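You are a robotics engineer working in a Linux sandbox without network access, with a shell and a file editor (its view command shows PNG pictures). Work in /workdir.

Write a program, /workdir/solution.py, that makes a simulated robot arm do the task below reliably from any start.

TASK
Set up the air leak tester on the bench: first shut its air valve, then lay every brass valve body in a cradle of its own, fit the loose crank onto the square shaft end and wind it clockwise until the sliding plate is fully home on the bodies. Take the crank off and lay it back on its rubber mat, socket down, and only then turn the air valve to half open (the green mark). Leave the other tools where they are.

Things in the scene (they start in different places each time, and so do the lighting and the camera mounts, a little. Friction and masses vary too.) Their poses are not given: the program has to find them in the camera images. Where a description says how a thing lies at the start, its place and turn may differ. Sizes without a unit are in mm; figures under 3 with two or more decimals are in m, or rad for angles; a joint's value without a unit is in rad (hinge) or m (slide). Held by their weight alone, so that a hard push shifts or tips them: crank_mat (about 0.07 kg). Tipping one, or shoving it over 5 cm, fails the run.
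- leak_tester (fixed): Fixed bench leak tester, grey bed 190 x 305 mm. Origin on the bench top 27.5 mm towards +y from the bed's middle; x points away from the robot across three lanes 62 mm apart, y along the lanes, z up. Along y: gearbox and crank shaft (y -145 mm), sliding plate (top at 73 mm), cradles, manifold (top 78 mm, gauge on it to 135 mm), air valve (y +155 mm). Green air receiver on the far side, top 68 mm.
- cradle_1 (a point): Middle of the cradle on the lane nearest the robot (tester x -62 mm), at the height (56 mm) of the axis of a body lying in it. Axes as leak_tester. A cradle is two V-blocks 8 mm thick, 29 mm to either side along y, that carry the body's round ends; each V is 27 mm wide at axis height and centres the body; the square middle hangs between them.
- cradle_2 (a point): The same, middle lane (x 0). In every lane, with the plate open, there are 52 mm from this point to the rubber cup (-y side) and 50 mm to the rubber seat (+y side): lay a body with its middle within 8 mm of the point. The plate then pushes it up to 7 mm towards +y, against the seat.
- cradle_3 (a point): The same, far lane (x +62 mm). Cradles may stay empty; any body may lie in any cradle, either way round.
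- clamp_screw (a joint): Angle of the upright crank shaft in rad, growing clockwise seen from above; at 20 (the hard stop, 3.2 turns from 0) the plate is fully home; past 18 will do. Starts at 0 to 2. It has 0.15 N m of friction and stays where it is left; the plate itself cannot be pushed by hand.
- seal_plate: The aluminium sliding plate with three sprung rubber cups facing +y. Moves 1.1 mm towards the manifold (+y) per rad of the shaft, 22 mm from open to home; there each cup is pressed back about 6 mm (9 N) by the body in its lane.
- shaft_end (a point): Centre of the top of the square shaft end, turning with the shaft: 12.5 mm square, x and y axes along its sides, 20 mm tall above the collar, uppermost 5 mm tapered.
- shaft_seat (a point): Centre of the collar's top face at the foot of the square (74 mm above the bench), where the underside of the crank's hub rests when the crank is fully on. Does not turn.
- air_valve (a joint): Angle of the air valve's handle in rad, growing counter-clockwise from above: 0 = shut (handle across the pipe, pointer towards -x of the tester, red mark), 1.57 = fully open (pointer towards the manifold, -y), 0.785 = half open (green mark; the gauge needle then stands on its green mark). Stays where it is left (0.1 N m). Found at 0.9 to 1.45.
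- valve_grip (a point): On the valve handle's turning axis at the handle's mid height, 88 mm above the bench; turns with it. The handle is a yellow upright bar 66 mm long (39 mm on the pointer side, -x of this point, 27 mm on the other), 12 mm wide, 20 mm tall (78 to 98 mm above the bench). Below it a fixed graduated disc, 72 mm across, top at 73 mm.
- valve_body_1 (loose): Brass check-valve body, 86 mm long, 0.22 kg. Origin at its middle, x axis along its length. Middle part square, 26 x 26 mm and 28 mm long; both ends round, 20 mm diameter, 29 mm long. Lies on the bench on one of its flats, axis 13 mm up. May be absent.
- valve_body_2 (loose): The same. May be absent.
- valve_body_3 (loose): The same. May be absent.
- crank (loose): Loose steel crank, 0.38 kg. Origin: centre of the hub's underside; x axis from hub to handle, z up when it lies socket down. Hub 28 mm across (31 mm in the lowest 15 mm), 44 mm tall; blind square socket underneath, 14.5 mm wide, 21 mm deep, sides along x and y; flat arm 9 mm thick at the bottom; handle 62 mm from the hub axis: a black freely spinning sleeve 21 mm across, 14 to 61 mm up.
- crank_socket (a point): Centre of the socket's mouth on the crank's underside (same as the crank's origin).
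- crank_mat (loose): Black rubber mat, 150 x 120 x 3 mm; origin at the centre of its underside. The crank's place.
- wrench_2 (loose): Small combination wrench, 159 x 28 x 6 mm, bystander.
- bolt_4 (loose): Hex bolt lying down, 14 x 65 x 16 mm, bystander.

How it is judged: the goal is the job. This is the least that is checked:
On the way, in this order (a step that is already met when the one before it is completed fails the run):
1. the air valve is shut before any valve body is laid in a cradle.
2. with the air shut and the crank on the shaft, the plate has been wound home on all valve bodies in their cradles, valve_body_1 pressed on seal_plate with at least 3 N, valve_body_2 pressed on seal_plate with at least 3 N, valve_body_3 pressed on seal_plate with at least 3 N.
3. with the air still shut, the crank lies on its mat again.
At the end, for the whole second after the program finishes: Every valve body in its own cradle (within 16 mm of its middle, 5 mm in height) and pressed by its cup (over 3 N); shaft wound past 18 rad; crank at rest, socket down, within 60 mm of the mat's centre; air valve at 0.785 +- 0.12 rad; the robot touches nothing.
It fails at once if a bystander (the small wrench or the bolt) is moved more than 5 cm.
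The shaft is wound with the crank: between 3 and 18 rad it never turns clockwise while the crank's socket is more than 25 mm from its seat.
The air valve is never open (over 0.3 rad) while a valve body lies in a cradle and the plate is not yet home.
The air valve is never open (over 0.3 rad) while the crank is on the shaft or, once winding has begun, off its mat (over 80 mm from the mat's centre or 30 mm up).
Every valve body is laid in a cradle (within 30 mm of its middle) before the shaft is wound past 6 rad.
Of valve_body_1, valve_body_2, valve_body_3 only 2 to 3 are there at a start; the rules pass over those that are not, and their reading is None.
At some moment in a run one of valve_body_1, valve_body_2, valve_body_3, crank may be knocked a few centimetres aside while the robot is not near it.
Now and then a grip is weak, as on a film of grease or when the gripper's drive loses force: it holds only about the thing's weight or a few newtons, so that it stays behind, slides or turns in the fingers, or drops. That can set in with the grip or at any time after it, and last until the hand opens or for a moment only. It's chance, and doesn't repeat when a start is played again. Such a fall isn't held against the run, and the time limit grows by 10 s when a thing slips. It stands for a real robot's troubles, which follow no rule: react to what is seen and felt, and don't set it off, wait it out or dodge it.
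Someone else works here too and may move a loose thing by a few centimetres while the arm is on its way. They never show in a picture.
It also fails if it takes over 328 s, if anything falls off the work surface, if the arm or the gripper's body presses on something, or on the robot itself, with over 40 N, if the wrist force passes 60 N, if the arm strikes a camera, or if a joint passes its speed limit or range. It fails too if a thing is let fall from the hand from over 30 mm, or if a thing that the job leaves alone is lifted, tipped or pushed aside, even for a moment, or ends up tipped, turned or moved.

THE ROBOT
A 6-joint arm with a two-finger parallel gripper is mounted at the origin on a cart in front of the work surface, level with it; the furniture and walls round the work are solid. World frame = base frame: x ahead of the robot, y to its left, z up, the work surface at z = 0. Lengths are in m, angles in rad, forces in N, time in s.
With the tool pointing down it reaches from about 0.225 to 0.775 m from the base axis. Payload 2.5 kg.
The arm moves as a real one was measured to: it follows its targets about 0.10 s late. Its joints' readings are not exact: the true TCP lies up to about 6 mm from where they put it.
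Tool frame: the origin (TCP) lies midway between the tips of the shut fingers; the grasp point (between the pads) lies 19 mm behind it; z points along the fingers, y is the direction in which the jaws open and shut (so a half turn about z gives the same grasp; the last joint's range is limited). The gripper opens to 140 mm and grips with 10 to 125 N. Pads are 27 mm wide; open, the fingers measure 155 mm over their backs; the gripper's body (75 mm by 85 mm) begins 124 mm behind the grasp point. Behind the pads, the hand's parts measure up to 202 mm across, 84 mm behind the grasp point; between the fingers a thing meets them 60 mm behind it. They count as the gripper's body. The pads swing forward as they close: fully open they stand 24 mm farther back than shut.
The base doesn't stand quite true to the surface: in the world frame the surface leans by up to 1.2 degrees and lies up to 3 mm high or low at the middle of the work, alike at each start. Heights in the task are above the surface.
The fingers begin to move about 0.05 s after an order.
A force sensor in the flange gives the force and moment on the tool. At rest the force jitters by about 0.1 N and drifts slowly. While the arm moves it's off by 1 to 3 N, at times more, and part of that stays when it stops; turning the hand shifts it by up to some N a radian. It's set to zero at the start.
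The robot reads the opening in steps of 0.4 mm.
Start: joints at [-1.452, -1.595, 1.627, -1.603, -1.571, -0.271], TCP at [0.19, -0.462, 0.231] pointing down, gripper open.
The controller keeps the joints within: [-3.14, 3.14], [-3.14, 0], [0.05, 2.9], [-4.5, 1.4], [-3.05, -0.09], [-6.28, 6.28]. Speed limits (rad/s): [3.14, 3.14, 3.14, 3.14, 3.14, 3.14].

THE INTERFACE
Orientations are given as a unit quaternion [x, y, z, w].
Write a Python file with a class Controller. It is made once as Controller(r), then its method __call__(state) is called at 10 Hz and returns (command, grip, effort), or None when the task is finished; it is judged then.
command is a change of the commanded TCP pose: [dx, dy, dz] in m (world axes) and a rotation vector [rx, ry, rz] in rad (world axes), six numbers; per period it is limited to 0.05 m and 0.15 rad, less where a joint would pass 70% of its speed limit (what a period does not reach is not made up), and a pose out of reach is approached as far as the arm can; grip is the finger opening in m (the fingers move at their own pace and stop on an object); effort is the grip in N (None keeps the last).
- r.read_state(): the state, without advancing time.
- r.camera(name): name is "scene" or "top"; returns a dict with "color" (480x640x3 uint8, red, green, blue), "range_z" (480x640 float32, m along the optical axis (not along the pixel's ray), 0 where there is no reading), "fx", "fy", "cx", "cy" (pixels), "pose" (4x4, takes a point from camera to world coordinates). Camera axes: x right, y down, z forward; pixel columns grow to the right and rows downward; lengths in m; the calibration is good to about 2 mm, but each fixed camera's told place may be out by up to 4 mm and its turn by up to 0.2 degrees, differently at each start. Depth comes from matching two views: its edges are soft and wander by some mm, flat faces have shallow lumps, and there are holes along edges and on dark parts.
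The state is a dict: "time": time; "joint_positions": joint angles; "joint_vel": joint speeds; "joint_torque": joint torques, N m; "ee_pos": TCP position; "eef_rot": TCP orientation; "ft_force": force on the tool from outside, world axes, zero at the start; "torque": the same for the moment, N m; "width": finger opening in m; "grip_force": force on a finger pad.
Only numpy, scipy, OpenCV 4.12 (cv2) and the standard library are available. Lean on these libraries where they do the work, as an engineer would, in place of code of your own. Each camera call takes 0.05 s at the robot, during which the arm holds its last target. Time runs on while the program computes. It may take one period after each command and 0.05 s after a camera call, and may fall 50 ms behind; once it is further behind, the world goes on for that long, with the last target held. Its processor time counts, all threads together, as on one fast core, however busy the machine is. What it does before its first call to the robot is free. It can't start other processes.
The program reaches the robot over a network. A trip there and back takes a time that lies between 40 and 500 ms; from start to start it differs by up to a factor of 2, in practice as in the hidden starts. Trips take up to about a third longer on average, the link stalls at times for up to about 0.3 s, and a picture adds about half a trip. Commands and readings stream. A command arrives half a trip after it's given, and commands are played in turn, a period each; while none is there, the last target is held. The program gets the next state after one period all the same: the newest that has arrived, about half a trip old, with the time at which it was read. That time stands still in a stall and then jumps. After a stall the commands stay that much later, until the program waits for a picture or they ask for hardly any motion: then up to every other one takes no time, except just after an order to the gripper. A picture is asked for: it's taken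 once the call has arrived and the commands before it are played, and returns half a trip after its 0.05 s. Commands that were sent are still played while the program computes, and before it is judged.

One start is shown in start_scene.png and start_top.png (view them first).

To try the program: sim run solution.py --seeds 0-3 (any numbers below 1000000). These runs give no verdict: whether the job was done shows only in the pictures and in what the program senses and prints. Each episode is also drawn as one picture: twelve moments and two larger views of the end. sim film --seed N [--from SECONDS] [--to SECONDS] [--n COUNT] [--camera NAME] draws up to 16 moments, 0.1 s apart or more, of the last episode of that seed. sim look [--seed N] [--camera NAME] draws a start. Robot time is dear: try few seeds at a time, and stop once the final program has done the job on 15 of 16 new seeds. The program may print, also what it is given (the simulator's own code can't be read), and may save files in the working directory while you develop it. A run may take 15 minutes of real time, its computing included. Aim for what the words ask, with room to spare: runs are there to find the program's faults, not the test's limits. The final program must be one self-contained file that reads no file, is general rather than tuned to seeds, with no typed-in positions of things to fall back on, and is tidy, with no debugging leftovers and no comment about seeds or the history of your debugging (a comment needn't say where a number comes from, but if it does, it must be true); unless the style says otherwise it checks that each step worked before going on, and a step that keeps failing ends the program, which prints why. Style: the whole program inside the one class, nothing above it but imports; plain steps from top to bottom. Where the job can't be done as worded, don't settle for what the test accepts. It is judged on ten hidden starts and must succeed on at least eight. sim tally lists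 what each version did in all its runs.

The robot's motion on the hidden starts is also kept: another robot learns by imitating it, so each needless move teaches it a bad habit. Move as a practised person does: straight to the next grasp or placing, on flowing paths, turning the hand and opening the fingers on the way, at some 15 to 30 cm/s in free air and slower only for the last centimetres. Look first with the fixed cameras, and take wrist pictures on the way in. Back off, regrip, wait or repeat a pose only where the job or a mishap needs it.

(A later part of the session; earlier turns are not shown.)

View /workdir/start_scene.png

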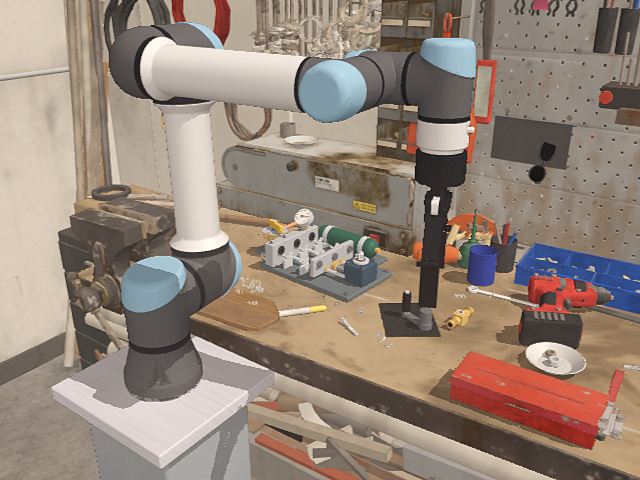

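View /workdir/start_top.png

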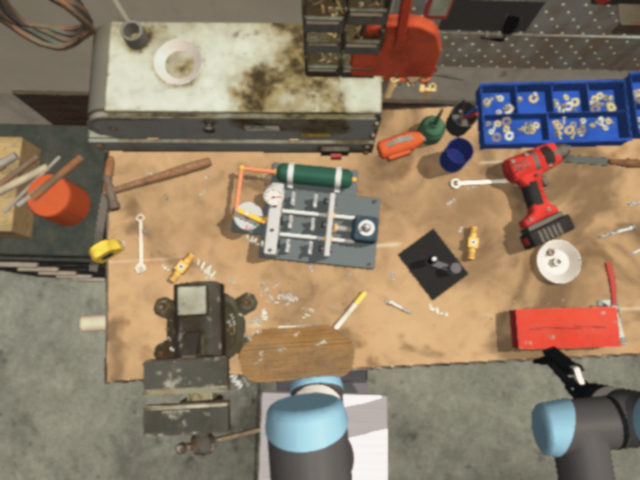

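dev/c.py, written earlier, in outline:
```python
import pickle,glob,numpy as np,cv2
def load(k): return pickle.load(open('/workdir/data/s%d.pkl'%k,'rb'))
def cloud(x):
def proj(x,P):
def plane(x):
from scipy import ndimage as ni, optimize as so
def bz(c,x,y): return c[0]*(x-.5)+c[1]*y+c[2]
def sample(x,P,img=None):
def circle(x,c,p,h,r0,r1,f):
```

```bash
cd /workdir; cat > solution.py <<'E'
import cv2
import numpy as np
from scipy import ndimage, optimize, spatial
from scipy.spatial.transform import Rotation


class Controller:
    """Sets up the air leak tester.

    Everything is reckoned in the bench frame (the bench top is z = 0), in m, rad and N.
    A hand pose is [x, y, z, yaw, pitch]: the finger tips, the heading of the tool's x axis and the
    tool's lean about the jaw axis. A body's pose has the same form, the crank's is [x, y, z, heading].
    Steps that move the arm are generators which yield one command per period.
    """

    class Mishap(Exception):
        """A step did not work."""

    PERIOD = 0.1
    TRIES = 4

    # Calibration of the arm, measured by touch: the bench top as the arm reads it (z = a x + b y + c),
    # the scale and turn of its readings about the base, and how the hand gives under a side force.
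    ARM_BENCH = (-0.0127, 0.0020, 0.00445)
    ARM_SCALE, ARM_TURN = 0.995, 0.004
    HAND_STIFFNESS, ARM_STIFFNESS = 24000.0, 7000.0
    SENSOR_LEVER = 0.345

    # The tester, in its own frame.
    LANES, CRADLE_Y, CRADLE_Z = (-0.062, 0.0, 0.062), 0.019, 0.056
    SEAT_Z, SHAFT_TOP = 0.074, 0.094
    PIPE = ((0.03, 0.194), (0.13, 0.194), (0.13, 0.11))
    PLATE_OPEN, PLATE_PITCH, SHAFT_HOME = -0.0596, 0.0011, 20.0
    HALF_OPEN = 0.785

    # The crank: its throw, the height it is gripped at, and the free play of its socket either way.
    THROW, CRANK_GRIP, PLAY = 0.062, 0.021, 0.175

    MAP_CORNER, MAP_CELL, MAP_SIZE = np.array([0.14, -0.69]), 0.003, (241, 461)
    UP = np.array([0.0, 0.0, 1.0, 0.0, 0.0])

    def __init__(self, r):
        self.r = r
        self.steps = self.job()
        self.grip, self.effort = 0.14, 20.0
        self.held = None
        self.zero = np.zeros(3)
        self.cells = self.MAP_CORNER + self.MAP_CELL * np.moveaxis(np.indices(self.MAP_SIZE), 0, -1)

    def __call__(self, state):
        self.state = state
        try:
            return next(self.steps, None)
        except self.Mishap as why:
            print("Stopped:", why)
            return None

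    # ---------------------------------------------------------------- the job

    def job(self):
        self.survey()
        yield from self.retry(self.shut_valve)
        yield from self.retry(self.clamp_bodies, tries=10)
        yield from self.retry(self.finish, tries=6)
        print("Done: bodies clamped, crank on its mat, air half open.")

    def retry(self, step, tries=TRIES):
        for _ in range(tries):
            try:
                return (yield from step())
            except self.Mishap as why:
                print(f"{self.state['time']:.1f} s: {why}")
                last = why
                yield from self.free_hand()
        raise self.Mishap(f"{step.__name__} failed {tries} times, the last time because {last}")

    def survey(self):
        """Find everything from the start pose, where the arm hides nothing from the top camera."""
        self.frame = self.plane_frame(self.ARM_BENCH)
        self.frame[:3, :3] = self.frame[:3, :3] @ Rotation.from_euler("z", self.ARM_TURN).as_matrix()
        self.sent = self.state["ee_pos"].copy(), Rotation.from_quat(self.state["eef_rot"])
        self.target = np.zeros(5)
        self.target = self.pose()

        self.to_bench, self.eye, self.wood = {}, {}, {}
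        top, scene = self.look("top"), self.look("scene")
        self.find_tester(top)
        self.align_scene_camera(scene)
        self.valve_angle = self.find_valve_angle(top)
        self.shaft_angle = np.clip(self.find_shaft_angle(top), 0, 2)
        self.bodies = self.find_bodies(top, self.origin, 0.7)
        self.mat = self.find_mat(top)
        if not 2 <= len(self.bodies) <= 3 or self.mat is None:
            raise self.Mishap(f"saw {len(self.bodies)} valve bodies and {'no' if self.mat is None else 'a'} mat")
        self.crank = self.find_crank(top, self.mat, 0.003)
        if self.crank is None:
            raise self.Mishap("the crank is not on its mat")
        self.map_obstacles(top)
        self.valve_felt = self.plate_home = False

    def shut_valve(self):
        yield from self.take_valve()
        yield from self.turn_valve(0.02)

    def clamp_bodies(self):
        while loose := [body for body in self.bodies if self.lane_of(body) is None]:
            body = min(loose, key=self.pick_cost)
            if (yield from self.pick_body(body)):
                yield from self.lay_body(body)
        if not self.crank_on_shaft():
            yield from self.pick_crank()
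            yield from self.fit_crank()
        yield from self.wind()

    def finish(self):
        if not self.crank_on_mat():
            yield from self.pick_crank()
            yield from self.lay_crank()
        yield from self.take_valve()
        shot = self.look("top")
        mat = self.find_mat(shot)
        self.mat = self.mat if mat is None else mat
        self.crank = self.find_crank(shot, self.mat, 0.003)
        if not self.crank_on_mat():
            raise self.Mishap("the crank does not lie on its mat")
        yield from self.turn_valve(self.HALF_OPEN)
        yield from self.travel(self.viewpoint(self.valve, 0.04))
        self.valve_angle = self.find_valve_angle(self.look("top"))
        if abs(self.valve_angle - self.HALF_OPEN) > 0.07:
            raise self.Mishap(f"the air valve stands at {self.valve_angle:.2f} rad")

    # ---------------------------------------------------------------- the air valve

    def take_valve(self):
        self.open_on_the_way(0.04)
        yield from self.travel([*self.valve, 0.08, self.nearest_yaw(self.yaw + self.valve_angle), 0])
        yield from self.settle()

    def turn_valve(self, goal):
        """Turn the handle, giving way to its axis. Where that is felt corrects the cameras' error."""
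        yaw, centre = self.target[3], self.target[:2].copy()
        rows, values = [0.05 * np.eye(2)], [0.05 * centre]
        sweep = goal - self.valve_angle
        turns = sweep * self.ease(int(abs(sweep) / 0.07) + 3)
        yield from self.close(12)
        for turn in np.r_[np.zeros(2), turns, np.full(4, sweep)]:
            pose, push = self.pose(), self.load()[:2]
            across = self.unit(pose[3] + np.pi / 2)
            gap = max(self.state["width"] - 0.0115, 0) / 2 * np.tanh(push @ across / 5)
            weight = 1 / (1 + abs(push @ across) / 3)
            rows.append(weight * across[None])
            values.append([weight * (across @ (pose[:2] + push / self.HAND_STIFFNESS) + gap)])
            centre = np.linalg.lstsq(np.vstack(rows), np.concatenate(values), rcond=None)[0]
            yield from self.send([*centre, self.target[2], yaw + turn, 0])
        followed = 0.009 < self.state["width"] < 0.0135
        yield from self.release(0.04)
        if not followed:
            yield from self.travel(self.viewpoint(self.valve, 0.04))
            self.valve_angle = self.find_valve_angle(self.look("top"))
            raise self.Mishap("the valve handle did not follow the hand")
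        self.valve_angle = goal
        if not self.valve_felt and abs(sweep) > 0.6:
            error = centre - self.valve
            self.frame[:3, 3] += self.frame[:3, :2] @ error * self.ARM_SCALE
            self.target[:2] -= error
            self.valve_felt = True

    # ---------------------------------------------------------------- the valve bodies

    def cradle(self, lane):
        return np.array([*self.on_tester(self.LANES[lane], self.CRADLE_Y), self.CRADLE_Z, self.yaw + np.pi / 2, 0])

    def lane_of(self, body):
        """The lane in which a body lies properly, if any."""
        for lane in range(3):
            off = body - self.cradle(lane)
            if (abs(off[:2] @ self.unit(self.yaw)) < 0.006 and abs(off[:2] @ self.unit(self.yaw + np.pi / 2)) < 0.008
                    and abs(off[2]) < 0.005 and abs(self.wrap(off[3], np.pi)) < 0.15):
                return lane
        return None

    def pick_cost(self, body):
        """Take the nearest body first, but leave one that is hemmed in or hard to see until later."""
        hemmed_in = self.intrusion(self.obstacles(body), body[:2], body[3], body[2] - 0.005, 0.046) > 0.004
        return np.linalg.norm(body[:2] - self.target[:2]) + hemmed_in + 0.15 * (not self.in_scene_view(body[:3]))

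    def plan_grasp(self, body):
        """Return the grasp pose, the opening, the slide that frees the body first, and how tight the spot is."""
        heights, along = self.obstacles(body), self.unit(body[3])
        tip = body[2] - 0.005
        outline = self.grid(np.zeros(2), body[3], 0.046, 0.015, 0.003)
        slides = [np.zeros(2)]
        if tip < 0.02:
            slides += [length * self.unit(body[3] + turn) for length in np.arange(0.01, 0.1, 0.01)
                       for turn in np.arange(8) * np.pi / 4]
        floor = self.obstacles(body, pipe=False)
        best = (np.inf,)
        for slide in slides:
            end = body[:2] + slide
            if 0.05 * np.linalg.norm(slide) > best[0]:
                break
            blocked = 0.02 * (tip < 0.02 and self.near_pipe(end + outline).any())
            sweep = body[:2] + np.linspace(0, 1, 2 + int(np.linalg.norm(slide) / 0.01))[1:, None] * slide
            if slide.any():
                blocked = max(blocked, self.at(floor, sweep[:, None, None] + outline).max() - 0.011,
                              self.intrusion(heights, end, body[3], tip, 0.046) + 0.002)
            if blocked > best[0]:
                continue
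            for offset in (0, 0.005, -0.005) + (0.03, -0.03, 0.038, -0.038) * bool(slide.any()):
                dragged = max(self.intrusion(heights, p + offset * along, body[3], tip, 0.028) for p in sweep)
                for opening in (0.1, 0.08, 0.06, 0.046, 0.038):
                    tight = self.intrusion(heights, body[:2] + offset * along, body[3], tip, opening)
                    cost = (max(tight, dragged, blocked, 0) + 0.05 * np.linalg.norm(slide) + 0.1 * abs(offset)
                            + 0.01 * (0.1 - opening))
                    if cost < best[0]:
                        best = cost, offset, opening, slide, tight
        _, offset, opening, slide, tight = best
        return np.array([*(body[:2] + offset * along), tip, self.nearest_yaw(body[3]), 0]), opening, slide, tight

    def pick_body(self, body):
        """Grip a body in the middle. Return False if it only had to be pulled free first."""
        grasp, opening, _, _ = self.plan_grasp(body)
        self.open_on_the_way(opening)
        camera = "scene" if self.in_scene_view(body[:3]) else "top"
        yield from self.travel(self.hover(grasp, 0.075) if camera == "scene" else self.viewpoint(body[:2], 0.045, grasp[3]))
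        if not self.update_body(self.look(camera), body, 0.07):
            yield from self.search_body(body)

        grasp, self.grip, slide, tight = self.plan_grasp(body)
        if tight > 0.002:
            yield from self.travel(grasp + min(tight + 0.004, 0.03) * self.UP)
            yield from self.lower(grasp[2])
        else:
            yield from self.travel(grasp)
        yield from self.close(18)
        if not 0.017 < self.state["width"] < 0.039:
            raise self.Mishap("the fingers missed the valve body")
        if slide.any():
            end = np.linalg.norm(grasp[:2] - body[:2]) > 0.01
            yield from self.move([self.target + [*slide, 0.001, 0, 0]], speed=0.08)
            body[:2] += slide
            if end:
                yield from self.release(0.036)
                return False
        self.held = body
        self.hang = 0.013 - (body[2] - self.target[2])
        return True

    def lay_body(self, body):
        others = [other for other in self.bodies if other is not body]
        lane = max(range(3), key=lambda k: min([0.055] + [self.axis_distance(self.cradle(k)[:2], o) for o in others]))
        cradle = self.cradle(lane)
        cradle[3] = self.nearest_yaw(cradle[3])
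        along = self.unit(cradle[3])
        inside = (body[:2] - self.target[:2]) @ self.unit(self.target[3])
        place = cradle - [*(inside * along), body[2] - self.target[2] - 0.0015, 0, 0]
        yield from self.travel(place + 0.028 * self.UP)
        yield from self.settle()

        # Look how it sits in the fingers before it goes down between the cup and the seat.
        expected = cradle + 0.0295 * self.UP
        seen = self.fit_body(self.look("scene"), expected, held=True)
        if seen is None:
            raise self.Mishap("the valve body is not in the fingers as it should be")
        shift, sag = (seen - expected)[:2] @ along, seen[2] - expected[2]
        if abs(inside + shift) > 0.009 or abs(seen[4]) > 0.15 or abs(sag) > 0.008:
            self.hang += max(-sag, 0) + 0.043 * abs(np.sin(seen[4]))
            raise self.Mishap("the valve body has shifted in the fingers")
        place -= [*(shift * along), sag * (abs(sag) > 0.003) - 0.029 * abs(seen[4]) * (abs(seen[4]) > 0.07), 0, 0]
        yield from self.move([place + 0.012 * self.UP, place], speed=0.08)
        body[:] = cradle
        yield from self.release(0.042)

    def update_body(self, shot, body, radius):
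        """Take the nearest body in the picture that is not one of the others. Return whether there is one."""
        others = [other for other in self.bodies if other is not body]
        found = [seen for seen in self.find_bodies(shot, body[:2], radius)
                 if all(np.linalg.norm((seen - other)[:3]) > 0.015 for other in others)]
        if found:
            body[:] = min(found, key=lambda seen: np.linalg.norm((seen - body)[:2]))
        return bool(found)

    def search_body(self, body):
        for radius in (0.1, 0.2, 0.35):
            yield from self.travel(self.viewpoint(body[:2], radius))
            if self.update_body(self.look("top"), body, 2 * radius):
                return
        raise self.Mishap("a valve body cannot be found")

    def check_cradles(self, shot):
        for body in self.bodies:
            seen = self.fit_body(shot, body)
            if seen is None or self.lane_of(seen) is None:
                yield from self.search_body(body)
                if self.lane_of(body) is None:
                    raise self.Mishap("a valve body is out of its cradle")

    # ---------------------------------------------------------------- the crank

    def crank_on_shaft(self):
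        return self.crank is not None and abs(self.crank[2] - self.SEAT_Z) < 0.004

    def crank_on_mat(self):
        return self.crank is not None and np.linalg.norm(self.crank[:2] - self.mat) < 0.045

    def crank_grasp(self, crank, radius=0.0):
        """The hand pose with the jaws astride the crank's arm, at the given distance from the hub."""
        return np.array([*(crank[:2] + radius * self.unit(crank[3])), crank[2] + self.CRANK_GRIP, self.nearest_yaw(crank[3]), 0])

    def reach_crank(self, radius):
        """Go to the hub or the handle: along the arm if the fingers are astride it, else from above."""
        goal = self.crank_grasp(self.crank, radius)
        off = goal - self.target
        if abs(off[2]) < 0.005 and abs(off[:2] @ self.unit(goal[3] + np.pi / 2)) < 0.008 and abs(off[3]) < 0.2:
            yield from self.move([goal], speed=0.2)
        else:
            yield from self.travel(goal)

    def search_crank(self):
        places = [(self.shaft, self.SEAT_Z, 0.012), (self.mat, 0.003, 0.09), (self.target[:2].copy(), 0.003, 0.18)]
        for radius in (0.12, 0.25):
            yield from self.travel(self.viewpoint((self.shaft + self.mat) / 2, 0.1 + radius))
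            shot = self.look("top")
            for near, base, reach in places:
                self.crank = self.find_crank(shot, near, base, reach)
                if self.crank is not None:
                    return
        raise self.Mishap("the crank cannot be found standing on its socket")

    def pick_crank(self):
        if self.crank is None:
            yield from self.search_crank()
        self.open_on_the_way(0.05)
        if not self.crank_on_shaft():
            yield from self.travel(self.hover(self.crank_grasp(self.crank), 0.1))
            shot = self.look("scene")
            if not self.plate_home:
                yield from self.check_cradles(shot)
            if not self.handle_in_place(shot, self.crank):
                yield from self.travel(self.viewpoint(self.crank[:2], 0.09))
                self.crank = self.find_crank(self.look("top"), self.crank[:2], 0.003)
                if self.crank is None:
                    yield from self.search_crank()
        yield from self.reach_crank(0.0)
        on_shaft = self.crank_on_shaft()
        if on_shaft:
            yield from self.settle()
        yield from self.close(30)
        if not 0.025 < self.state["width"] < 0.032:
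            self.crank = None
            raise self.Mishap("the fingers missed the crank's hub")
        self.held, self.hang = self.crank, self.CRANK_GRIP
        self.crank[3] = self.target[3] + np.pi * np.rint((self.crank[3] - self.target[3]) / np.pi)
        if on_shaft:
            for rise in 0.024 * self.ease(9):
                yield from self.send([*self.give_way(), self.SEAT_Z + self.CRANK_GRIP + rise, *self.target[3:]])

    def carry_crank(self, position, headings):
        """Carry the crank to a place, turned to the handiest heading, and see that it has not slipped."""
        behind = np.arctan2(*(position[:2] - self.eye["scene"][:2])[::-1])
        turns = self.wrap(headings[abs(self.wrap(headings - behind)) > 0.75] - self.crank[3])
        turn = turns[np.argmin(abs(turns) + 10 * (abs(self.target[3] + turns) > 5))]
        yield from self.travel([*position[:2], position[2] + self.CRANK_GRIP, self.target[3] + turn, 0])
        self.crank[:] = *position, self.crank[3] + turn
        yield from self.settle()
        shot = self.look("scene")
        if not self.handle_in_place(shot, self.crank):
            self.hang += 0.02
            raise self.Mishap("the crank has slipped in the fingers")

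    def fit_crank(self):
        heading = self.yaw - self.shaft_angle + np.arange(4) * np.pi / 2
        yield from self.carry_crank(np.array([*self.shaft, self.SHAFT_TOP + 0.003]), heading)
        yaw = self.target[3]
        yield from self.push_home()
        self.crank[:] = *self.target[:2], self.SEAT_Z, self.crank[3] + self.target[3] - yaw
        if not self.handle_in_place(self.look("scene"), self.crank):
            raise self.Mishap("the crank has not gone down on the shaft")
        self.shaft_angle += self.wrap(self.yaw - self.crank[3] - self.shaft_angle, np.pi / 2)
        yield from self.release(0.044)

    def push_home(self):
        """Ease the socket down over the shaft: feel about if it lands on top, twist if the corners catch."""
        top = self.SHAFT_TOP + self.CRANK_GRIP
        yaw, twists = self.target[3], iter(np.r_[0:-0.3:-0.05, -0.3:0.8:0.05, 0.8:-0.8:-0.05, -0.8:0.8:0.05])
        searches = 0
        for _ in range(250):
            pose, press = self.pose(), self.load()[2]
            depth = top - pose[2]
            if depth > 0.008 and press < 6:
                break
            goal = np.array([*self.give_way(), pose[2] - (0.0016 if press < 3 else 0.0006), *self.target[3:]])
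            if press > 5 and depth < 0.001:
                if searches == 2:
                    raise self.Mishap("the socket does not find the shaft")
                searches += 1
                yield from self.feel_for_shaft()
                continue
            if press > 5:
                goal[3] = yaw + next(twists, 0)
            yield from self.send(goal)
        else:
            raise self.Mishap("the socket jams on the shaft")
        start, seat = self.target[2], self.SEAT_Z + self.CRANK_GRIP + 0.0012
        for share in self.ease(6):
            yield from self.send([*self.give_way(), start + share * (seat - start), *self.target[3:]])
        for _ in range(2):
            yield from self.send([*self.give_way(), *self.target[2:]])

    def feel_for_shaft(self):
        """Slide the hub in a widening spiral, pressing lightly, until the shaft's tip enters the socket."""
        rest = self.pose()
        centre, z = self.target[:2].copy(), rest[2] - 0.0008
        for _ in range(4):
            yield from self.send([*centre, z, *self.target[3:]])
        for way in np.arange(0.001, 0.075, 0.0011):
            angle = np.sqrt(2 * way / 0.00056)
            yield from self.send([*(centre + 0.00056 * angle * self.unit(angle)), z, *self.target[3:]])
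            if self.pose()[2] < rest[2] - 0.0005:
                break
        spot = self.pose()[:2]
        for _ in range(4):
            yield from self.send([*spot, z, *self.target[3:]])

    def wind(self):
        """Wind by the handle, letting the circle settle on the shaft, until the hard stop is felt."""
        self.open_on_the_way(0.044)
        yield from self.reach_crank(self.THROW)
        yield from self.settle()
        yield from self.close(18)
        centre, radius = self.crank[:2].copy(), self.THROW
        start, yaw = self.crank[3], self.target[3]
        total = self.SHAFT_HOME - self.shaft_angle + self.PLAY
        swivel = self.wrap(start - total - yaw, np.pi)
        wound = felt = pace = 0.0
        stopped = False
        while not stopped and felt < total + 1.9 and 0.017 < self.state["width"] < 0.028:
            offset, push = self.pose()[:2] - centre, self.load()[:2]
            felt += self.wrap(start - np.arctan2(offset[1], offset[0]) - felt)
            outward = self.unit(start - felt)
            give = np.clip(push @ outward / self.ARM_STIFFNESS, -0.003, 0.003)
            centre += 0.25 * give * outward
            radius += 0.08 * give
            ahead = total - 0.05 - wound
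            pace = min(pace + 0.05, 0.24, np.sqrt(2 * 0.04 * max(ahead, 0)), max(ahead, 0))
            wound = max(wound + pace, felt + 0.04)
            stopped = push @ self.unit(start - felt + np.pi / 2) > (10 if felt > total - 0.4 else 22)
            yield from self.send([*(centre + radius * self.unit(start - wound)), self.target[2],
                                  yaw + swivel * min(wound / (total - 1), 1), 0])
        self.shaft_angle += max(felt - self.PLAY, 0)
        if stopped:
            felt -= self.PLAY / 2
            yield from self.move([[*(centre + radius * self.unit(start - felt)), *self.target[2:]]], speed=0.08)
        self.crank[:] = *centre, self.SEAT_Z, start - felt
        yield from self.release(0.05)
        self.plate_home = stopped and abs(self.shaft_angle - self.SHAFT_HOME) < 0.4
        if not self.plate_home:
            yield from self.search_crank()
            seen = self.find_shaft_angle(self.look("top"))
            self.shaft_angle = seen + self.wrap(self.yaw - self.crank[3] - self.PLAY / 2 - seen, np.pi / 2)
            raise self.Mishap(f"the winding ended at {self.shaft_angle:.1f} rad")

    def lay_crank(self):
        yield from self.carry_crank(np.array([*self.mat, 0.03]), np.arange(0, 2 * np.pi, 0.05))
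        self.crank[:3] = *(self.mat - 0.012 * self.unit(self.crank[3])), 0.003
        place = self.crank_grasp(self.crank) + 0.001 * self.UP
        yield from self.move([place + 0.01 * self.UP, place], speed=0.08)
        yield from self.release(0.05)

    # ---------------------------------------------------------------- mishaps

    def free_hand(self):
        """After a mishap, set down what is still in the fingers and find what has been lost."""
        thing = self.held
        if thing is None:
            yield from self.release(max(self.state["width"] + 0.012, 0.036))
            return
        if self.state["width"] > 0.012:
            spot = self.mat if thing is self.crank else self.free_spot()
            try:
                yield from self.travel([*spot, self.hang + 0.008, self.target[3], 0])
                yield from self.lower(0.004)
            except self.Mishap as why:
                print(why)
        thing[:2] = self.pose()[:2]
        yield from self.release(0.05)
        if thing is self.crank:
            self.crank = None
        else:
            thing[2] = 0.013
            yield from self.travel(self.hover(self.target * (1 - self.UP), 0.085))
            if not self.update_body(self.look("scene"), thing, 0.1):
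                yield from self.search_body(thing)

    def free_spot(self):
        """The nearest clear piece of bench, on the side of the tester that the scene camera sees."""
        room = ndimage.distance_transform_edt(self.obstacles(self.held) < 0.011) * self.MAP_CELL
        x, y = np.moveaxis(self.cells, -1, 0)
        cost = np.linalg.norm(self.cells - self.target[:2], axis=2) + 10 * np.maximum(0.07 - room, 0)
        cost[(x < 0.35) | (np.hypot(x, y) > 0.7) | (y > self.origin[1]) | (np.linalg.norm(self.cells - self.mat, axis=2) < 0.13)] = np.inf
        return self.cells.reshape(-1, 2)[cost.argmin()]

    # ---------------------------------------------------------------- moving and feeling

    def pose(self):
        """The hand pose as the arm reads it."""
        p = self.frame[:3, :3].T @ (self.state["ee_pos"] - self.frame[:3, 3])
        x = self.frame[:3, :3].T @ Rotation.from_quat(self.state["eef_rot"]).apply([1, 0, 0])
        yaw = self.target[3] + self.wrap(np.arctan2(x[1], x[0]) - self.target[3])
        return np.array([*(p[:2] / self.ARM_SCALE), p[2], yaw, -np.arcsin(x[2])])

    def load(self):
        """Force on the finger tips since the last settle. The moment gives the steadier side force."""
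        moment = self.state["torque"] / self.SENSOR_LEVER
        return np.array([-moment[1], moment[0], self.state["ft_force"][2]]) - self.zero

    def give_way(self):
        """The next x and y for a hand that yields to side forces."""
        push = self.load()[:2]
        if np.linalg.norm(push) < 0.7:
            return self.target[:2]
        return self.target[:2] + 0.5 * (self.pose()[:2] + push / self.HAND_STIFFNESS - self.target[:2])

    def send(self, target):
        self.target = np.array(target, float)
        position = self.frame[:3, :3] @ (self.target[:3] * [self.ARM_SCALE, self.ARM_SCALE, 1]) + self.frame[:3, 3]
        turn = Rotation.from_matrix(self.frame[:3, :3]) * Rotation.from_euler("xyz", [np.pi, self.target[4], self.target[3]])
        command = np.r_[position - self.sent[0], (turn * self.sent[1].inv()).as_rotvec()]
        self.sent = position, turn
        yield command, self.grip, self.effort

    def settle(self):
        """Wait for the arm to arrive, and take the present load as zero."""
        for _ in range(15):
            yield from self.send(self.target)
            if np.linalg.norm((self.pose() - self.target)[:3]) < 0.0006:
                break
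        self.zero = self.zero + self.load()

    def close(self, effort):
        opening = self.grip
        self.grip, self.effort = 0.0, effort
        for _ in range(20):
            before = self.state
            yield from self.send(self.target)
            width = self.state["width"]
            if self.state["time"] > before["time"] and width < opening - 0.003 and abs(width - before["width"]) < 0.001:
                break

    def release(self, opening):
        self.grip, self.held = opening, None
        for _ in range(2):
            yield from self.send(self.target)

    def open_on_the_way(self, opening):
        self.next_grip = opening

    def lower(self, z):
        """Go down gently to a height, or until something is touched."""
        yield from self.settle()
        for _ in range(150):
            if self.load()[2] > 7 or self.pose()[2] < z + 0.0005:
                break
            yield from self.send(self.target + (max(self.pose()[2] - 0.002, z) - self.target[2]) * self.UP)
        yield from self.send(self.target + (self.pose()[2] - self.target[2]) * self.UP)

    def move(self, points, speed=0.28):
        """Flow through the points with rounded corners, slowing for the last centimetres."""
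        scale = np.array([1, 1, 1, 0.24, 0.35])
        corners = np.array([self.target, *points], float) * scale
        way = np.r_[0, np.cumsum(np.linalg.norm(np.diff(corners, axis=0), axis=1))]
        if way[-1] < 1e-5:
            return
        even = np.linspace(0, way[-1], 200)
        path = np.stack([np.interp(even, way, column) for column in corners.T], 1)
        path = np.pad(path, ((199, 199), (0, 0)), "reflect", reflect_type="odd")
        path = ndimage.gaussian_filter1d(path, min(0.016 / even[1], 25), axis=0)[199:-199]
        lengths = np.linalg.norm(np.diff(path, axis=0), axis=1)
        gone = np.cumsum(lengths) - lengths / 2
        left = lengths.sum() - gone
        pace = np.min([np.full(199, speed), np.sqrt(1.4 * gone), np.sqrt(left), 0.045 + 3 * left], 0)
        clock = np.r_[0, np.cumsum(lengths / pace)]
        ticks = np.linspace(0, clock[-1], int(np.ceil(clock[-1] / self.PERIOD)) + 1)[1:]

        start, force = self.target, self.state["ft_force"]
        for target in np.stack([np.interp(ticks, clock, column) for column in path.T], 1) / scale:
            if self.next_grip is not None and (target[2] > start[2] + 0.03 or np.linalg.norm((target - start)[:2]) > 0.01):
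                self.grip, self.next_grip = self.next_grip, None
            yield from self.send(target)
            if self.held is not None and self.state["width"] < 0.012:
                raise self.Mishap("the thing in the fingers was lost")
            if np.linalg.norm(self.state["ft_force"]) > max(np.linalg.norm(force) + 15, 30):
                yield from self.send(self.pose() + 0.003 * self.UP)
                raise self.Mishap("the hand ran into something")

    def travel(self, goal):
        """Go to a pose on the lowest arch that clears everything on the way."""
        goal = np.array(goal, float)
        if np.linalg.norm((goal - self.target)[:2]) < 0.008 and abs(goal[3] - self.target[3]) < 0.15:
            yield from self.move([goal + 0.5 * max(self.target[2] - goal[2], 0) * self.UP, goal])
            return
        share = np.linspace(0, 1, 25)
        line = self.target + share[:, None] * (goal - self.target)
        line[:, 2] = np.maximum(line[:, 2], self.clear_height(line[:, :2]))
        arch = spatial.ConvexHull(np.r_[np.c_[share, line[:, 2]], [[0, -1], [1, -1]]]).vertices
        yield from self.move([*line[np.sort(arch[arch < 25])], goal])

    def hover(self, grasp, height):
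        return np.array([*grasp[:2], max(grasp[2] + height, self.clear_height(grasp[None, :2])[0]), *grasp[3:]])

    def nearest_yaw(self, heading):
        """The nearer of the two hand yaws along a heading, within the wrist's range."""
        yaw = self.target[3] + self.wrap(heading - self.target[3], np.pi)
        return yaw - np.pi * np.sign(yaw) * (abs(yaw) > 3.8)

    # ---------------------------------------------------------------- room to move and to see

    def map_obstacles(self, shot):
        """Keep a height map of all that stays where it is."""
        self.ground = self.height_map(shot)
        self.ground[np.linalg.norm(self.cells - self.target[:2], axis=2) < 0.11] = 0.1
        self.ground[np.linalg.norm(self.cells - self.crank[:2] - 0.03 * self.unit(self.crank[3]), axis=2) < 0.058] = 0.003
        for body in self.bodies:
            self.ground[(self.axis_distance(self.cells, body) < 0.024) & (self.ground < 0.04)] = 0
        self.pipe = self.near_pipe(self.cells)
        self.ground[self.near_pipe(self.cells, 0.017) & (self.ground < 0.045)] = 0

    def near_pipe(self, xy, radius=0.008):
        (x0, y0), (x1, _), (_, y1) = self.PIPE
        x, y = (xy - self.origin) @ self.unit(self.yaw), (xy - self.origin) @ self.unit(self.yaw + np.pi / 2)
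        return np.minimum(np.hypot(x - np.clip(x, x0, x1), y - y0), np.hypot(x - x1, y - np.clip(y, y1, y0))) < radius

    def obstacles(self, but=None, pipe=True):
        heights = np.where(self.pipe & pipe, 0.054, self.ground)
        for body in self.bodies:
            if body is not but:
                near = self.window(body[:2], 0.06)
                heights[near] = np.maximum(heights[near], (body[2] + 0.013) * (self.axis_distance(self.cells[near], body) < 0.013))
        if self.crank is not None and self.crank is not but:
            near = self.window(self.crank[:2], 0.08)
            for radius, size, top in ((0, 0.017, 0.044), (self.THROW, 0.013, 0.065)):
                inside = np.linalg.norm(self.cells[near] - self.crank[:2] - radius * self.unit(self.crank[3]), axis=2) < size
                heights[near] = np.maximum(heights[near], (self.crank[2] + top) * inside)
        return heights

    def clear_height(self, spots):
        """The height of the finger tips at which the hand and its load pass safely over each spot."""
        around = self.grid(np.zeros(2), 0, 0.105, 0.105, 0.005).reshape(-1, 2)
        distance = np.linalg.norm(around, axis=1)
        reach = 0.08 if self.held is not None and self.held is self.crank else max(0.05, self.grip / 2 + 0.015)
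        underside = np.where(distance < reach, 0 if self.held is None else -self.hang, 0.035 + 1.2 * (distance - reach))
        near = distance < 0.105
        return (self.at(self.obstacles(self.held), spots[:, None] + around[near]) - underside[near]).max(1) + 0.022

    def intrusion(self, heights, xy, yaw, tip, opening):
        """How far the surroundings reach up into the hand at a grasp; negative if it is clear."""
        x, y = np.meshgrid(np.linspace(-0.048, 0.048, 25), np.linspace(-0.104, 0.104, 53), indexing="ij")
        back, knuckle = opening / 2 + 0.0095, 0.067 + 0.27 * opening
        underside = np.where(np.hypot(x, y) < 0.047, 0.125, 1.0)
        links = (abs(x) < 0.021) & (abs(y) < knuckle)
        underside[links] = 0.04 + 0.06 * np.maximum(abs(y[links]) - back, 0) / (knuckle - back)
        underside[(abs(x) < 0.017) & (abs(y) < back) & (abs(y) > 0.011)] = 0
        underside[links & (abs(y) < 0.011)] = 0.06
        spots = xy + x[..., None] * self.unit(yaw) + y[..., None] * self.unit(yaw + np.pi / 2)
        return (self.at(heights, spots) - tip - underside).max()

    def in_scene_view(self, point):
        """Whether nothing tall stands between a body at this point and the scene camera."""
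        sight = (self.eye["scene"] - point) / np.linalg.norm(self.eye["scene"] - point)
        side = np.array([-sight[1], sight[0], 0])
        rays = point + np.arange(0.04, 0.5, 0.005)[:, None, None] * sight + np.array([-0.035, 0, 0.035])[:, None] * side
        return bool((self.at(np.where(self.pipe, 0.054, self.ground), rays[..., :2]) < rays[..., 2]).all()) and point[2] < 0.02

    def viewpoint(self, spot, radius, yaw=None):
        """The handiest hand pose at which the arm does not hide a circle on the bench from the top camera."""
        xy = self.grid(spot, 0, 0.16 + 1.6 * radius, 0.16 + 1.6 * radius, 0.012 + radius / 8).reshape(-1, 2)
        reach = np.linalg.norm(xy, axis=1)
        xy = xy[(reach > 0.33) & (reach < 0.72) & (xy[:, 0] > 0.25) & (xy[:, 0] < 0.68) & (abs(xy[:, 1]) < 0.58)]
        z = np.maximum(self.clear_height(xy), 0.09)
        pan = np.arctan2(xy[:, 1], xy[:, 0]) - np.arcsin(0.133 / np.linalg.norm(xy, axis=1))
        out, left = self.unit(pan), self.unit(pan + np.pi / 2)
        span = np.c_[(xy * out).sum(1) - 0.1, z + 0.344 - 0.1625]
        length = np.linalg.norm(span, axis=1)
        lift = np.arctan2(span[:, 1], span[:, 0]) + np.arccos(np.minimum((length ** 2 + 0.027) / (0.85 * length), 1))
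        tip = np.c_[xy, z]
        wrist = tip + [0, 0, 0.344]
        bend = wrist - np.c_[0.1 * out, 0 * z]
        elbow = np.c_[0.425 * np.cos(lift)[:, None] * out, 0.1625 + 0.425 * np.sin(lift)]
        aside = np.c_[left, 0 * z]
        limbs = [(tip, tip + [0, 0, 0.1], 0.06), (tip + [0, 0, 0.1], wrist + [0, 0, 0.03], 0.05), (wrist, bend, 0.045),
                 (bend + 0.025 * aside, bend - 0.15 * aside, 0.046), (bend - 0.13 * aside, elbow, 0.046),
                 (elbow, elbow + 0.15 * aside, 0.065)]
        eye, hidden = self.eye["top"], np.zeros(len(xy))
        for a, b, thickness in limbs:
            balls = a + np.linspace(0, 1, 8)[:, None, None] * (b - a)
            zoom = eye[2] / (eye[2] - balls[..., 2])
            gap = np.linalg.norm(eye[:2] + (balls[..., :2] - eye[:2]) * zoom[..., None] - spot, axis=2) - thickness * zoom
            hidden = np.maximum(hidden, radius - gap.min(0))
        cost = 20 * hidden + np.linalg.norm(tip - self.target[:3], axis=1) + 2 * np.linalg.norm(tip - [*spot, 0], axis=1)
        return np.array([*tip[cost.argmin()], self.target[3] if yaw is None else yaw, 0])

    # ---------------------------------------------------------------- seeing

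    def look(self, name):
        """Take a picture, with its points in the bench frame. A camera's first picture levels it."""
        shot = dict(self.r.camera(name), name=name)
        shot["color"] = shot["color"].astype(np.float32)
        red, green, blue = cv2.split(shot["color"])
        tint = np.dstack([(green - blue) / (green + 20), (red - green) / (red + 20)])
        if name not in self.to_bench:
            points = self.cloud(shot)[::2, ::2]
            bench = (abs(points[..., 0] - 0.48) < 0.2) & (abs(points[..., 1]) < 0.5) & (abs(points[..., 2]) < 0.02)
            points = points[bench]
            rows, keep = np.c_[points[:, :2], np.ones(len(points))], np.ones(len(points), bool)
            for band in (0.012, 0.008, 0.007, 0.006, 0.006):
                plane = np.linalg.lstsq(rows[keep], points[keep, 2], rcond=None)[0]
                keep = abs(rows @ plane - points[:, 2]) < band
            self.to_bench[name] = np.linalg.inv(self.plane_frame(plane))
            self.wood[name] = np.median(tint[::2, ::2][bench][keep], axis=0)
        shot["pose"] = self.to_bench[name] @ shot["pose"]
        shot["points"] = self.cloud(shot)
        shot["yellow"], redder = cv2.split(tint - self.wood[name])
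        shot["brass"] = (shot["yellow"] > 0.085) & (shot["yellow"] < 0.27) & (redder < 0.11)
        self.eye[name] = shot["pose"][:3, 3]
        return shot

    def find_tester(self, shot):
        """Match the tester's heights, then fix it by the rims of the shaft's bearing and the valve's disc."""
        heights = np.minimum(self.height_map(shot), 0.1)
        blocks = [(-95, 95, -180, 125, 14), (-33, 33, -178, -112, 66), (-90, 90, 73, 107, 78), (-85, 85, -58, -45, 73),
                  (105, 155, -95, 95, 60), (-32, 32, 123, 187, 75)]
        best = (-1,)
        for yaw in np.radians(np.arange(-30, 31, 3)):
            x, y = np.moveaxis(self.grid(np.zeros(2), -yaw, 0.15, 0.21, self.MAP_CELL) * 1000, -1, 0)
            model = np.max([top * ((x > x0) & (x < x1) & (y > y0) & (y < y1)) for x0, x1, y0, y1, top in blocks], 0)
            _, score, _, (j, i) = cv2.minMaxLoc(cv2.matchTemplate(heights, model.astype(np.float32), cv2.TM_CCOEFF_NORMED))
            if score > best[0]:
                best = score, yaw, self.cells[i + 50, j + 70]
        _, self.yaw, self.origin = best
        self.shaft = self.fit_rim(shot, self.on_tester(0, -0.145), 0.072, 0.021, channel=0)
        self.valve = self.fit_rim(shot, self.on_tester(0, 0.155), 0.073, 0.036, channel=2)
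        if abs(np.linalg.norm(self.valve - self.shaft) - 0.3) > 0.005:
            raise self.Mishap("the tester cannot be made out")
        self.yaw = np.arctan2(*(self.valve - self.shaft)[::-1]) - np.pi / 2
        self.origin = self.shaft + (self.valve - self.shaft) * 145 / 300

    def fit_rim(self, shot, centre, z, radius, channel):
        """The centre of a bright disc of about this radius at this height."""
        rays = self.unit(np.linspace(0, 2 * np.pi, 72, endpoint=False))
        for reach in (0.008, 0.004, 0.004):
            radii = np.linspace(radius - reach, radius + reach, 41)
            light = self.sample(shot, centre + rays[:, None] * radii[:, None], z)[..., channel]
            edge = radii[ndimage.gaussian_filter1d(light, 3, axis=1, order=1).argmin(1)]
            centre = centre + optimize.least_squares(lambda q: (q[2] + rays @ q[:2] - edge) * 1000, [0, 0, radius],
                                                     loss="cauchy", f_scale=0.5).x[:2]
        return centre

    def align_scene_camera(self, shot):
        """Shift the scene camera so that it sees the shaft's bright bearing ring where the top camera does."""
        light = self.sample(shot, self.grid(self.shaft, 0, 0.05, 0.05, 0.0005), 0.071)[..., 0]
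        around = self.grid(np.zeros(2), 0, 0.027, 0.027, 0.0005)
        sight = self.unit(np.arctan2(*(self.shaft - self.eye["scene"][:2])[::-1]))
        distance = np.linalg.norm(around, axis=2)
        ring = ((distance > 0.012) & (distance < 0.0215)).astype(np.float32)
        shown = (distance < 0.027) & ((around @ sight < 0) | (abs(around @ [-sight[1], sight[0]]) > 0.01))
        j, i = cv2.minMaxLoc(cv2.matchTemplate(light, ring, cv2.TM_CCOEFF_NORMED, mask=shown.astype(np.float32)))[3]
        self.to_bench["scene"][:2, 3] -= (np.array([i, j]) - 46) * 0.0005

    def find_valve_angle(self, shot):
        angles = np.arange(-0.4, 2.0, 0.01)
        along = self.unit(self.yaw + np.pi + angles)[:, None] * np.r_[-0.024:-0.008:0.002, 0.008:0.034:0.002][:, None]
        across = self.unit(self.yaw + np.pi / 2 + angles)[:, None]
        yellow = sum(self.sample(shot, self.valve + along + side * across, 0.094, "yellow").mean(1)
                     for side in (-0.005, -0.002, 0.002, 0.005))
        return angles[yellow.argmax()]

    def find_shaft_angle(self, shot):
        """The shaft's angle, to a few tenths of a rad, from where the sliding plate's back edge stands."""
        along = np.arange(-0.066, -0.03, 0.0001)
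        across = np.r_[-0.05:-0.04:0.001, 0.04:0.05:0.001, -0.078:-0.073:0.001, 0.073:0.078:0.001]
        light = self.sample(shot, self.on_tester(across[:, None, None], along[:, None]), 0.073)[..., 2].mean(0)
        return (along[ndimage.gaussian_filter1d(light, 8, order=1).argmax()] - self.PLATE_OPEN) / self.PLATE_PITCH

    def find_mat(self, shot):
        xy = self.grid(np.array([0.47, -0.3]), 0, 0.24, 0.3, 0.002)
        light = self.sample(shot, xy, 0.003).max(2)
        low = self.sample(shot, xy, 0.003, "points")[..., 2] < 0.015
        dark = ndimage.binary_opening(ndimage.binary_closing((light < 0.55 * np.median(light[low])) & low, iterations=3), iterations=3)
        for outline in cv2.findContours(dark.astype(np.uint8), cv2.RETR_EXTERNAL, cv2.CHAIN_APPROX_SIMPLE)[0]:
            (j, i), size, _ = cv2.minAreaRect(outline)
            if abs(np.sort(size) * 0.002 - [0.12, 0.15]).max() < 0.018:
                return xy[0, 0] + np.array([i, j]) * 0.002
        return None

    def find_crank(self, shot, near, base, reach=0.09):
        """The crank standing at a height: matched by its heights, then fixed by the handle's cap and the hub's top."""
        i, j = self.cell_of(near)
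        n = int(reach / self.MAP_CELL) + 30
        heights = np.clip(np.pad(self.height_map(shot), n)[i:i + 2 * n + 1, j:j + 2 * n + 1] - np.float32(base), 0, 0.1)
        best = (-np.inf,)
        for heading in np.radians(np.arange(0, 360, 10)):
            x, y = np.moveaxis(self.grid(np.zeros(2), -heading, 0.09, 0.09, self.MAP_CELL), -1, 0)
            hub, handle = np.hypot(x, y), np.hypot(x - self.THROW, y)
            model = np.max([0.044 * (hub < 0.015), 0.058 * (handle < 0.012), 0.009 * (abs(y) < 0.01) * (abs(x - 0.031) < 0.031)], 0)
            model = cv2.GaussianBlur(model.astype(np.float32), (0, 0), 1)
            mask = ((hub < 0.027) | (handle < 0.024)).astype(np.float32)
            misfit, _, (b, a), _ = cv2.minMaxLoc(cv2.matchTemplate(heights, model, cv2.TM_SQDIFF, mask=mask))
            score = 1 - misfit / (model ** 2).sum()
            if score > best[0]:
                best = score, heading, self.MAP_CORNER + self.MAP_CELL * np.array([i - n + a + 30, j - n + b + 30])
        score, heading, hub = best
        if score < 0.72:
            return None

        xy = self.grid(hub + self.THROW * self.unit(heading), 0, 0.02, 0.02, 0.0005)
        light = self.sample(shot, xy, base + 0.064)[..., 2]
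        spot = cv2.GaussianBlur(light, (0, 0), 5) - cv2.GaussianBlur(light, (0, 0), 10)
        cap = xy.reshape(-1, 2)[np.where(np.linalg.norm(xy - xy[40, 40], axis=2) < 0.01, spot, -np.inf).argmax()]
        headings = np.arctan2(*(cap - hub)[::-1]) + np.arange(-0.12, 0.12, 0.005)
        hubs = cap - self.THROW * self.unit(headings)
        rays = self.unit(np.linspace(0, 2 * np.pi, 36, endpoint=False))
        core, rim, beyond = [self.sample(shot, hubs[:, None] + radius * rays, base + 0.044) for radius in (0.008, 0.012, 0.016)]
        edge, uneven = np.linalg.norm(beyond - rim, axis=2), np.linalg.norm(rim - np.median(core, axis=(0, 1)), axis=2)
        k = (np.sqrt(edge + 2) - np.sqrt(uneven + 2)).mean(1).argmax()
        return np.array([*hubs[k], base, headings[k]])

    def handle_offset(self, shot, crank):
        """How far the scene camera sees the handle's bright cap and black sleeve aside and above their place."""
        handle = crank[:2] + self.THROW * self.unit(crank[3])
        side = self.unit(np.arctan2(*(handle - self.eye["scene"][:2])[::-1]) + np.pi / 2)
        across, up = np.meshgrid(np.arange(-30, 31) * 0.001, np.arange(10, 91) * 0.001)
        light = self.sample(shot, handle + across[..., None] * side, crank[2] + up).mean(2)
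        cap, neck = ndimage.uniform_filter(light, (4, 8)), ndimage.uniform_filter(light, (4, 14))
        sleeve = ndimage.uniform_filter(light, (20, 17))
        score = np.log((cap[30:] + 10) / (neck[22:-8] + sleeve[10:-20] + 20))
        i, j = np.unravel_index(score.argmax(), score.shape)
        return across[0, j], up[30 + i, 0] - 0.064, score.max()

    def handle_in_place(self, shot, crank):
        aside, above, contrast = self.handle_offset(shot, crank)
        return abs(aside) < 0.006 and abs(above) < 0.0045 and contrast > 0

    def find_bodies(self, shot, near, radius):
        """All valve bodies within a radius: bar-shaped patches of brass that a body's outline fits."""
        points = shot["points"][shot["brass"]]
        points = points[(np.linalg.norm(points[:, :2] - near, axis=1) < radius + 0.05) & (points[:, 2] > 0.004) & (points[:, 2] < 0.12)]
        points = points[(abs(points[:, 0] - 0.5) < 0.27) & (abs(points[:, 1]) < 0.6)]
        if len(points) < 60:
            return []
        corner = points[:, :2].min(0) - 0.06
        cells = np.rint((points[:, :2] - corner) / 0.004).astype(int)
        brass = np.zeros(cells.max(0) + 16, np.float32)
        brass[tuple(cells.T)] = 1
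        brass = cv2.morphologyEx(brass, cv2.MORPH_CLOSE, np.ones((2, 2)), anchor=(0, 0)) if False else brass
        headings, scores = np.arange(16) * np.pi / 16, []
        for heading in headings:
            x, y = np.moveaxis(abs(self.grid(np.zeros(2), -heading, 0.056, 0.056, 0.004)), -1, 0)
            inside, rim = (x < 0.043) & (y < 0.011), (x < 0.054) & (y < 0.028) & ((x > 0.047) | (y > 0.018))
            scores.append(cv2.filter2D(brass, -1, inside / inside.sum() - 1.2 * rim / rim.sum()))
        score, heading = np.max(scores, 0), headings[np.argmax(scores, 0)]
        spots = corner + 0.004 * np.moveaxis(np.indices(score.shape), 0, -1)
        bodies = []
        while score.max() > 0.4:
            peak = np.unravel_index(score.argmax(), score.shape)
            guess = np.array([*spots[peak], 0, heading[peak], 0])
            guess[2] = max(np.median(points[self.axis_distance(points[:, :2], guess) < 0.012, 2]) - 0.007, 0.013)
            score[self.axis_distance(spots, guess) < 0.018] = 0
            body = self.fit_body(shot, guess)
            if body is not None and np.linalg.norm(body[:2] - near) < radius and all(
                    np.linalg.norm((body - other)[:3]) > 0.018 for other in bodies):
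                bodies.append(body)
        return bodies

    def fit_body(self, shot, guess, held=False):
        """Fit a body's outline and depth to the brass in a picture. Return its pose, or None if it does not fit."""
        eye = shot["pose"][:3, 3]
        u, v = np.rint(self.project(shot, guess[:3])).astype(int)
        crop = np.s_[max(v - 30, 0):v + 31, max(u - 30, 0):u + 31]
        brass, points = ndimage.binary_fill_holes(shot["brass"][crop]), shot["points"][crop]
        rows, columns = np.mgrid[:480, :640][(slice(None), *crop)]
        rays = np.dstack([(columns - shot["cx"]) / shot["fx"], (rows - shot["cy"]) / shot["fy"], np.ones(rows.shape)]) @ shot["pose"][:3, :3].T
        rays /= np.linalg.norm(rays, axis=2, keepdims=True)

        def distance(p, pose):
            q = abs((p - pose[:3]) @ Rotation.from_euler("yz", pose[[4, 3]]).as_matrix())
            rod = np.maximum(np.hypot(q[..., 1], q[..., 2]) - 0.01, q[..., 0] - 0.043)
            return np.minimum(rod, np.maximum(np.maximum(q[..., 1], q[..., 2]) - 0.013, q[..., 0] - 0.014))

        def outline(directions, pose):
            """Each ray's nearest approach to the body, and its length there."""
            lengths = (directions @ (pose[:3] - eye))[..., None] + np.linspace(-span, span, 13)
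            gaps = distance(eye + directions[..., None, :] * lengths[..., None], pose)
            return gaps.min(-1), np.take_along_axis(lengths, gaps.argmin(-1)[..., None], -1)[..., 0]

        span = 0.018 if shot["name"] == "top" else 0.042
        gap, length = outline(rays, guess)
        nearer = length - np.linalg.norm(points - eye, axis=2)
        hidden = ~brass & ndimage.binary_dilation((nearer > 0.018) | held & (shot["color"][crop].max(2) < 75))
        brass &= ~(nearer < -0.04)
        use = (gap < (0.02 if held else 0.012)) & ~hidden & ~(brass & (nearer > 0.035))
        solid = points[use & ndimage.binary_erosion(brass) & np.isfinite(nearer)][::2]
        if len(solid) < 10:
            return None
        rays, brass = rays[use], brass[use]

        along = self.unit(guess[3])
        freedom = np.array([[*along, 0, 0, 0], [0, 0, 1, 0, 0], [0, 0, 0, 0, 25], [-along[1], along[0], 0, 0, 0], [0, 0, 0, 25, 0]]) / 1000
        on_bench = guess[2] < 0.02
        freedom = freedom[:3] if held else freedom[[0, 3, 4]] if on_bench else freedom
        guess = np.array([*guess[:2], 0.013, guess[3], 0]) if on_bench else guess

        def misfit(q):
            pose = guess + q @ freedom
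            return np.r_[0.5 - 0.5 * np.tanh(outline(rays, pose)[0] / 0.003) - brass, np.tanh(distance(solid, pose) / 0.01) * (0.2 if held else 0.6)]

        pose = guess + optimize.least_squares(misfit, np.zeros(len(freedom)), diff_step=None, ftol=1e-3, max_nfev=15).x @ freedom
        gap = outline(rays, pose)[0]
        inside, rim = gap < -0.001, (gap > 0.003) & (gap < 0.008)
        self.quality = inside.sum(), brass[inside].mean(), brass[rim].mean()
        return pose if inside.sum() > 70 and brass[inside].mean() > 0.78 and brass[rim].mean() < 0.25 else None

    def height_map(self, shot):
        points = shot["points"].reshape(-1, 3)
        points = points[(abs(points[:, 0] - 0.5) < 0.36) & (abs(points[:, 1]) < 0.69) & (points[:, 2] < 0.35)]
        heights = np.zeros(self.MAP_SIZE, np.float32)
        np.maximum.at(heights, self.cell_of(points[:, :2]), points[:, 2])
        return cv2.medianBlur(heights, 3)

    # ---------------------------------------------------------------- geometry

    def on_tester(self, x, y):
        return self.origin + x * self.unit(self.yaw) + y * self.unit(self.yaw + np.pi / 2)

    def axis_distance(self, xy, body):
        """Distance on the bench from a body's axis."""
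        off = xy - body[:2]
        return np.hypot(np.maximum(abs(off @ self.unit(body[3])) - 0.033, 0), off @ self.unit(body[3] + np.pi / 2))

    def cell_of(self, xy):
        index = np.clip(np.rint((xy - self.MAP_CORNER) / self.MAP_CELL).astype(int), 0, np.subtract(self.MAP_SIZE, 1))
        return index[..., 0], index[..., 1]

    def at(self, heights, xy):
        return heights[self.cell_of(xy)]

    def window(self, xy, radius):
        (i0, j0), (i1, j1) = self.cell_of(xy - radius), self.cell_of(xy + radius)
        return np.s_[i0:i1 + 1, j0:j1 + 1]

    def grid(self, centre, angle, half_x, half_y, step):
        x, y = np.mgrid[-half_x:half_x + step / 2:step, -half_y:half_y + step / 2:step]
        return centre + x[..., None] * self.unit(angle) + y[..., None] * self.unit(angle + np.pi / 2)

    def sample(self, shot, xy, z, layer="color"):
        """A layer of a picture, read where a grid of points appears in it."""
        pixels = self.project(shot, np.dstack([xy, np.broadcast_to(z, xy.shape[:2])])).astype(np.float32)
        return cv2.remap(shot[layer], pixels, None, cv2.INTER_NEAREST if layer == "points" else cv2.INTER_CUBIC)

    @staticmethod
    def project(shot, points):
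        q = (points - shot["pose"][:3, 3]) @ shot["pose"][:3, :3]
        return q[..., :2] / q[..., 2:] * [shot["fx"], shot["fy"]] + [shot["cx"], shot["cy"]]

    @staticmethod
    def cloud(shot):
        v, u = np.ogrid[:480, :640]
        z = np.where(shot["range_z"] > 0, shot["range_z"], np.nan)
        points = np.dstack([(u - shot["cx"]) / shot["fx"] * z, (v - shot["cy"]) / shot["fy"] * z, z])
        return cv2.transform(points.astype(np.float32), shot["pose"][:3])

    @staticmethod
    def plane_frame(plane):
        """The frame that lies in the nearly level plane z = a x + b y + c."""
        frame = np.eye(4)
        frame[:3, :3] = Rotation.from_rotvec([plane[1], -plane[0], 0]).as_matrix()
        frame[2, 3] = plane[2]
        return frame

    @staticmethod
    def ease(periods):
        return (1 - np.cos(np.linspace(0, np.pi, periods + 1)[1:])) / 2

    @staticmethod
    def unit(angle):
        return np.stack([np.cos(angle), np.sin(angle)], -1)

    @staticmethod
    def wrap(angle, period=2 * np.pi):
        return (angle + period / 2) % period - period / 2
E
sed -i '/if False else brass/d; s/        self.held = None\n//' solution.py
sed -i 's/^        self.held = None$/        self.held = self.next_grip = None/' solution.py
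cat > dev/t5.py <<'E'
from c import *
import sys,time;sys.path.insert(0,'/workdir')
from solution import Controller
class R:
    def __init__(s,k): s.d=load(k)
    def camera(s,n): return s.d[n][0]
def mk(k):
    r=R(k);c=Controller(r);c.state=r.d['state'];c.survey();return c
if __name__=='__main__':
  np.set_printoptions(precision=3)
  for k in range(20):
    t=time.process_time();c=mk(k);t=time.process_time()-t
    S=c.look('scene');T=c.look('top')
    g=c.crank_grasp(c.crank)
    print(k,'t %.2f'%t,'handle',np.array(c.handle_offset(S,c.crank))*1000,'crank intr %.3f'%c.intrusion(c.obstacles(c.crank),g[:2],g[3],g[2],.05))
    for b in c.bodies:
        c.fit_body(T,b);q=c.quality;t=time.process_time();g,o,sl,ti=c.plan_grasp(b);t=time.process_time()-t;t2=time.process_time();f=c.find_bodies(S,b[:2],.03);t2=time.process_time()-t2
        print('   ',b[:4],np.array(q),'open',o,'off %.3f'%np.linalg.norm(g[:2]-b[:2]),'slide',sl,'tight %.3f t %.2f'%(ti,t),c.in_scene_view(b[:3]),[((x-b)*1000).round(1) for x in f],'%.2f'%t2,'' if c.in_scene_view(b[:3]) else c.viewpoint(b[:2],.045)[:3]-b[:3])
E
OMP_NUM_THREADS=1 python3 dev/t5.py
```

```text
0 t 0.73 handle [  1.      0.    624.749] crank intr -0.021
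    [0.447 0.441 0.013 2.674] [284.      0.996   0.   ] open 0.06 off 0.000 slide [0. 0.] tight -0.004 t 0.00 False [] 0.00 [ 0.05  -0.214  0.089]
    [ 0.644 -0.253  0.013  0.854] [268.      0.996   0.   ] open 0.1 off 0.000 slide [0. 0.] tight -0.004 t 0.00 True [] 0.00 
1 t 0.34 handle [ -1.    -1.   938.48] crank intr -0.021
    [ 0.618 -0.225  0.013  1.706] [268.      0.985   0.   ] open 0.1 off 0.000 slide [0. 0.] tight -0.006 t 0.00 True [array([  -8.1,    5.9,    0. , -432.2,    0. ])] 0.05 
    [0.481 0.365 0.013 2.171] [273.      0.824   0.   ] open 0.038 off 0.038 slide [0.008 0.006] tight 0.000 t 0.34 False [] 0.00 [-0.073 -0.197  0.091]
    [0.62  0.278 0.013 1.967] [205.      0.922   0.035] open 0.06 off 0.038 slide [-0.065  0.027] tight 0.006 t 0.25 False [] 0.00 [-0.126 -0.179  0.091]
Traceback (most recent call last):
  File "/workdir/dev/t5.py", line 12, in <module>
    t=time.process_time();c=mk(k);t=time.process_time()-t
                            ~~^^^
  File "/workdir/dev/t5.py", line 8, in mk
    r=R(k);c=Controller(r);c.state=r.d['state'];c.survey();return c
                                                ~~~~~~~~^^
  File "/workdir/solution.py", line 94, in survey
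    raise self.Mishap(f"saw {len(self.bodies)} valve bodies and {'no' if self.mat is None else 'a'} mat")
solution.Controller.Mishap: saw 4 valve bodies and a mat
```

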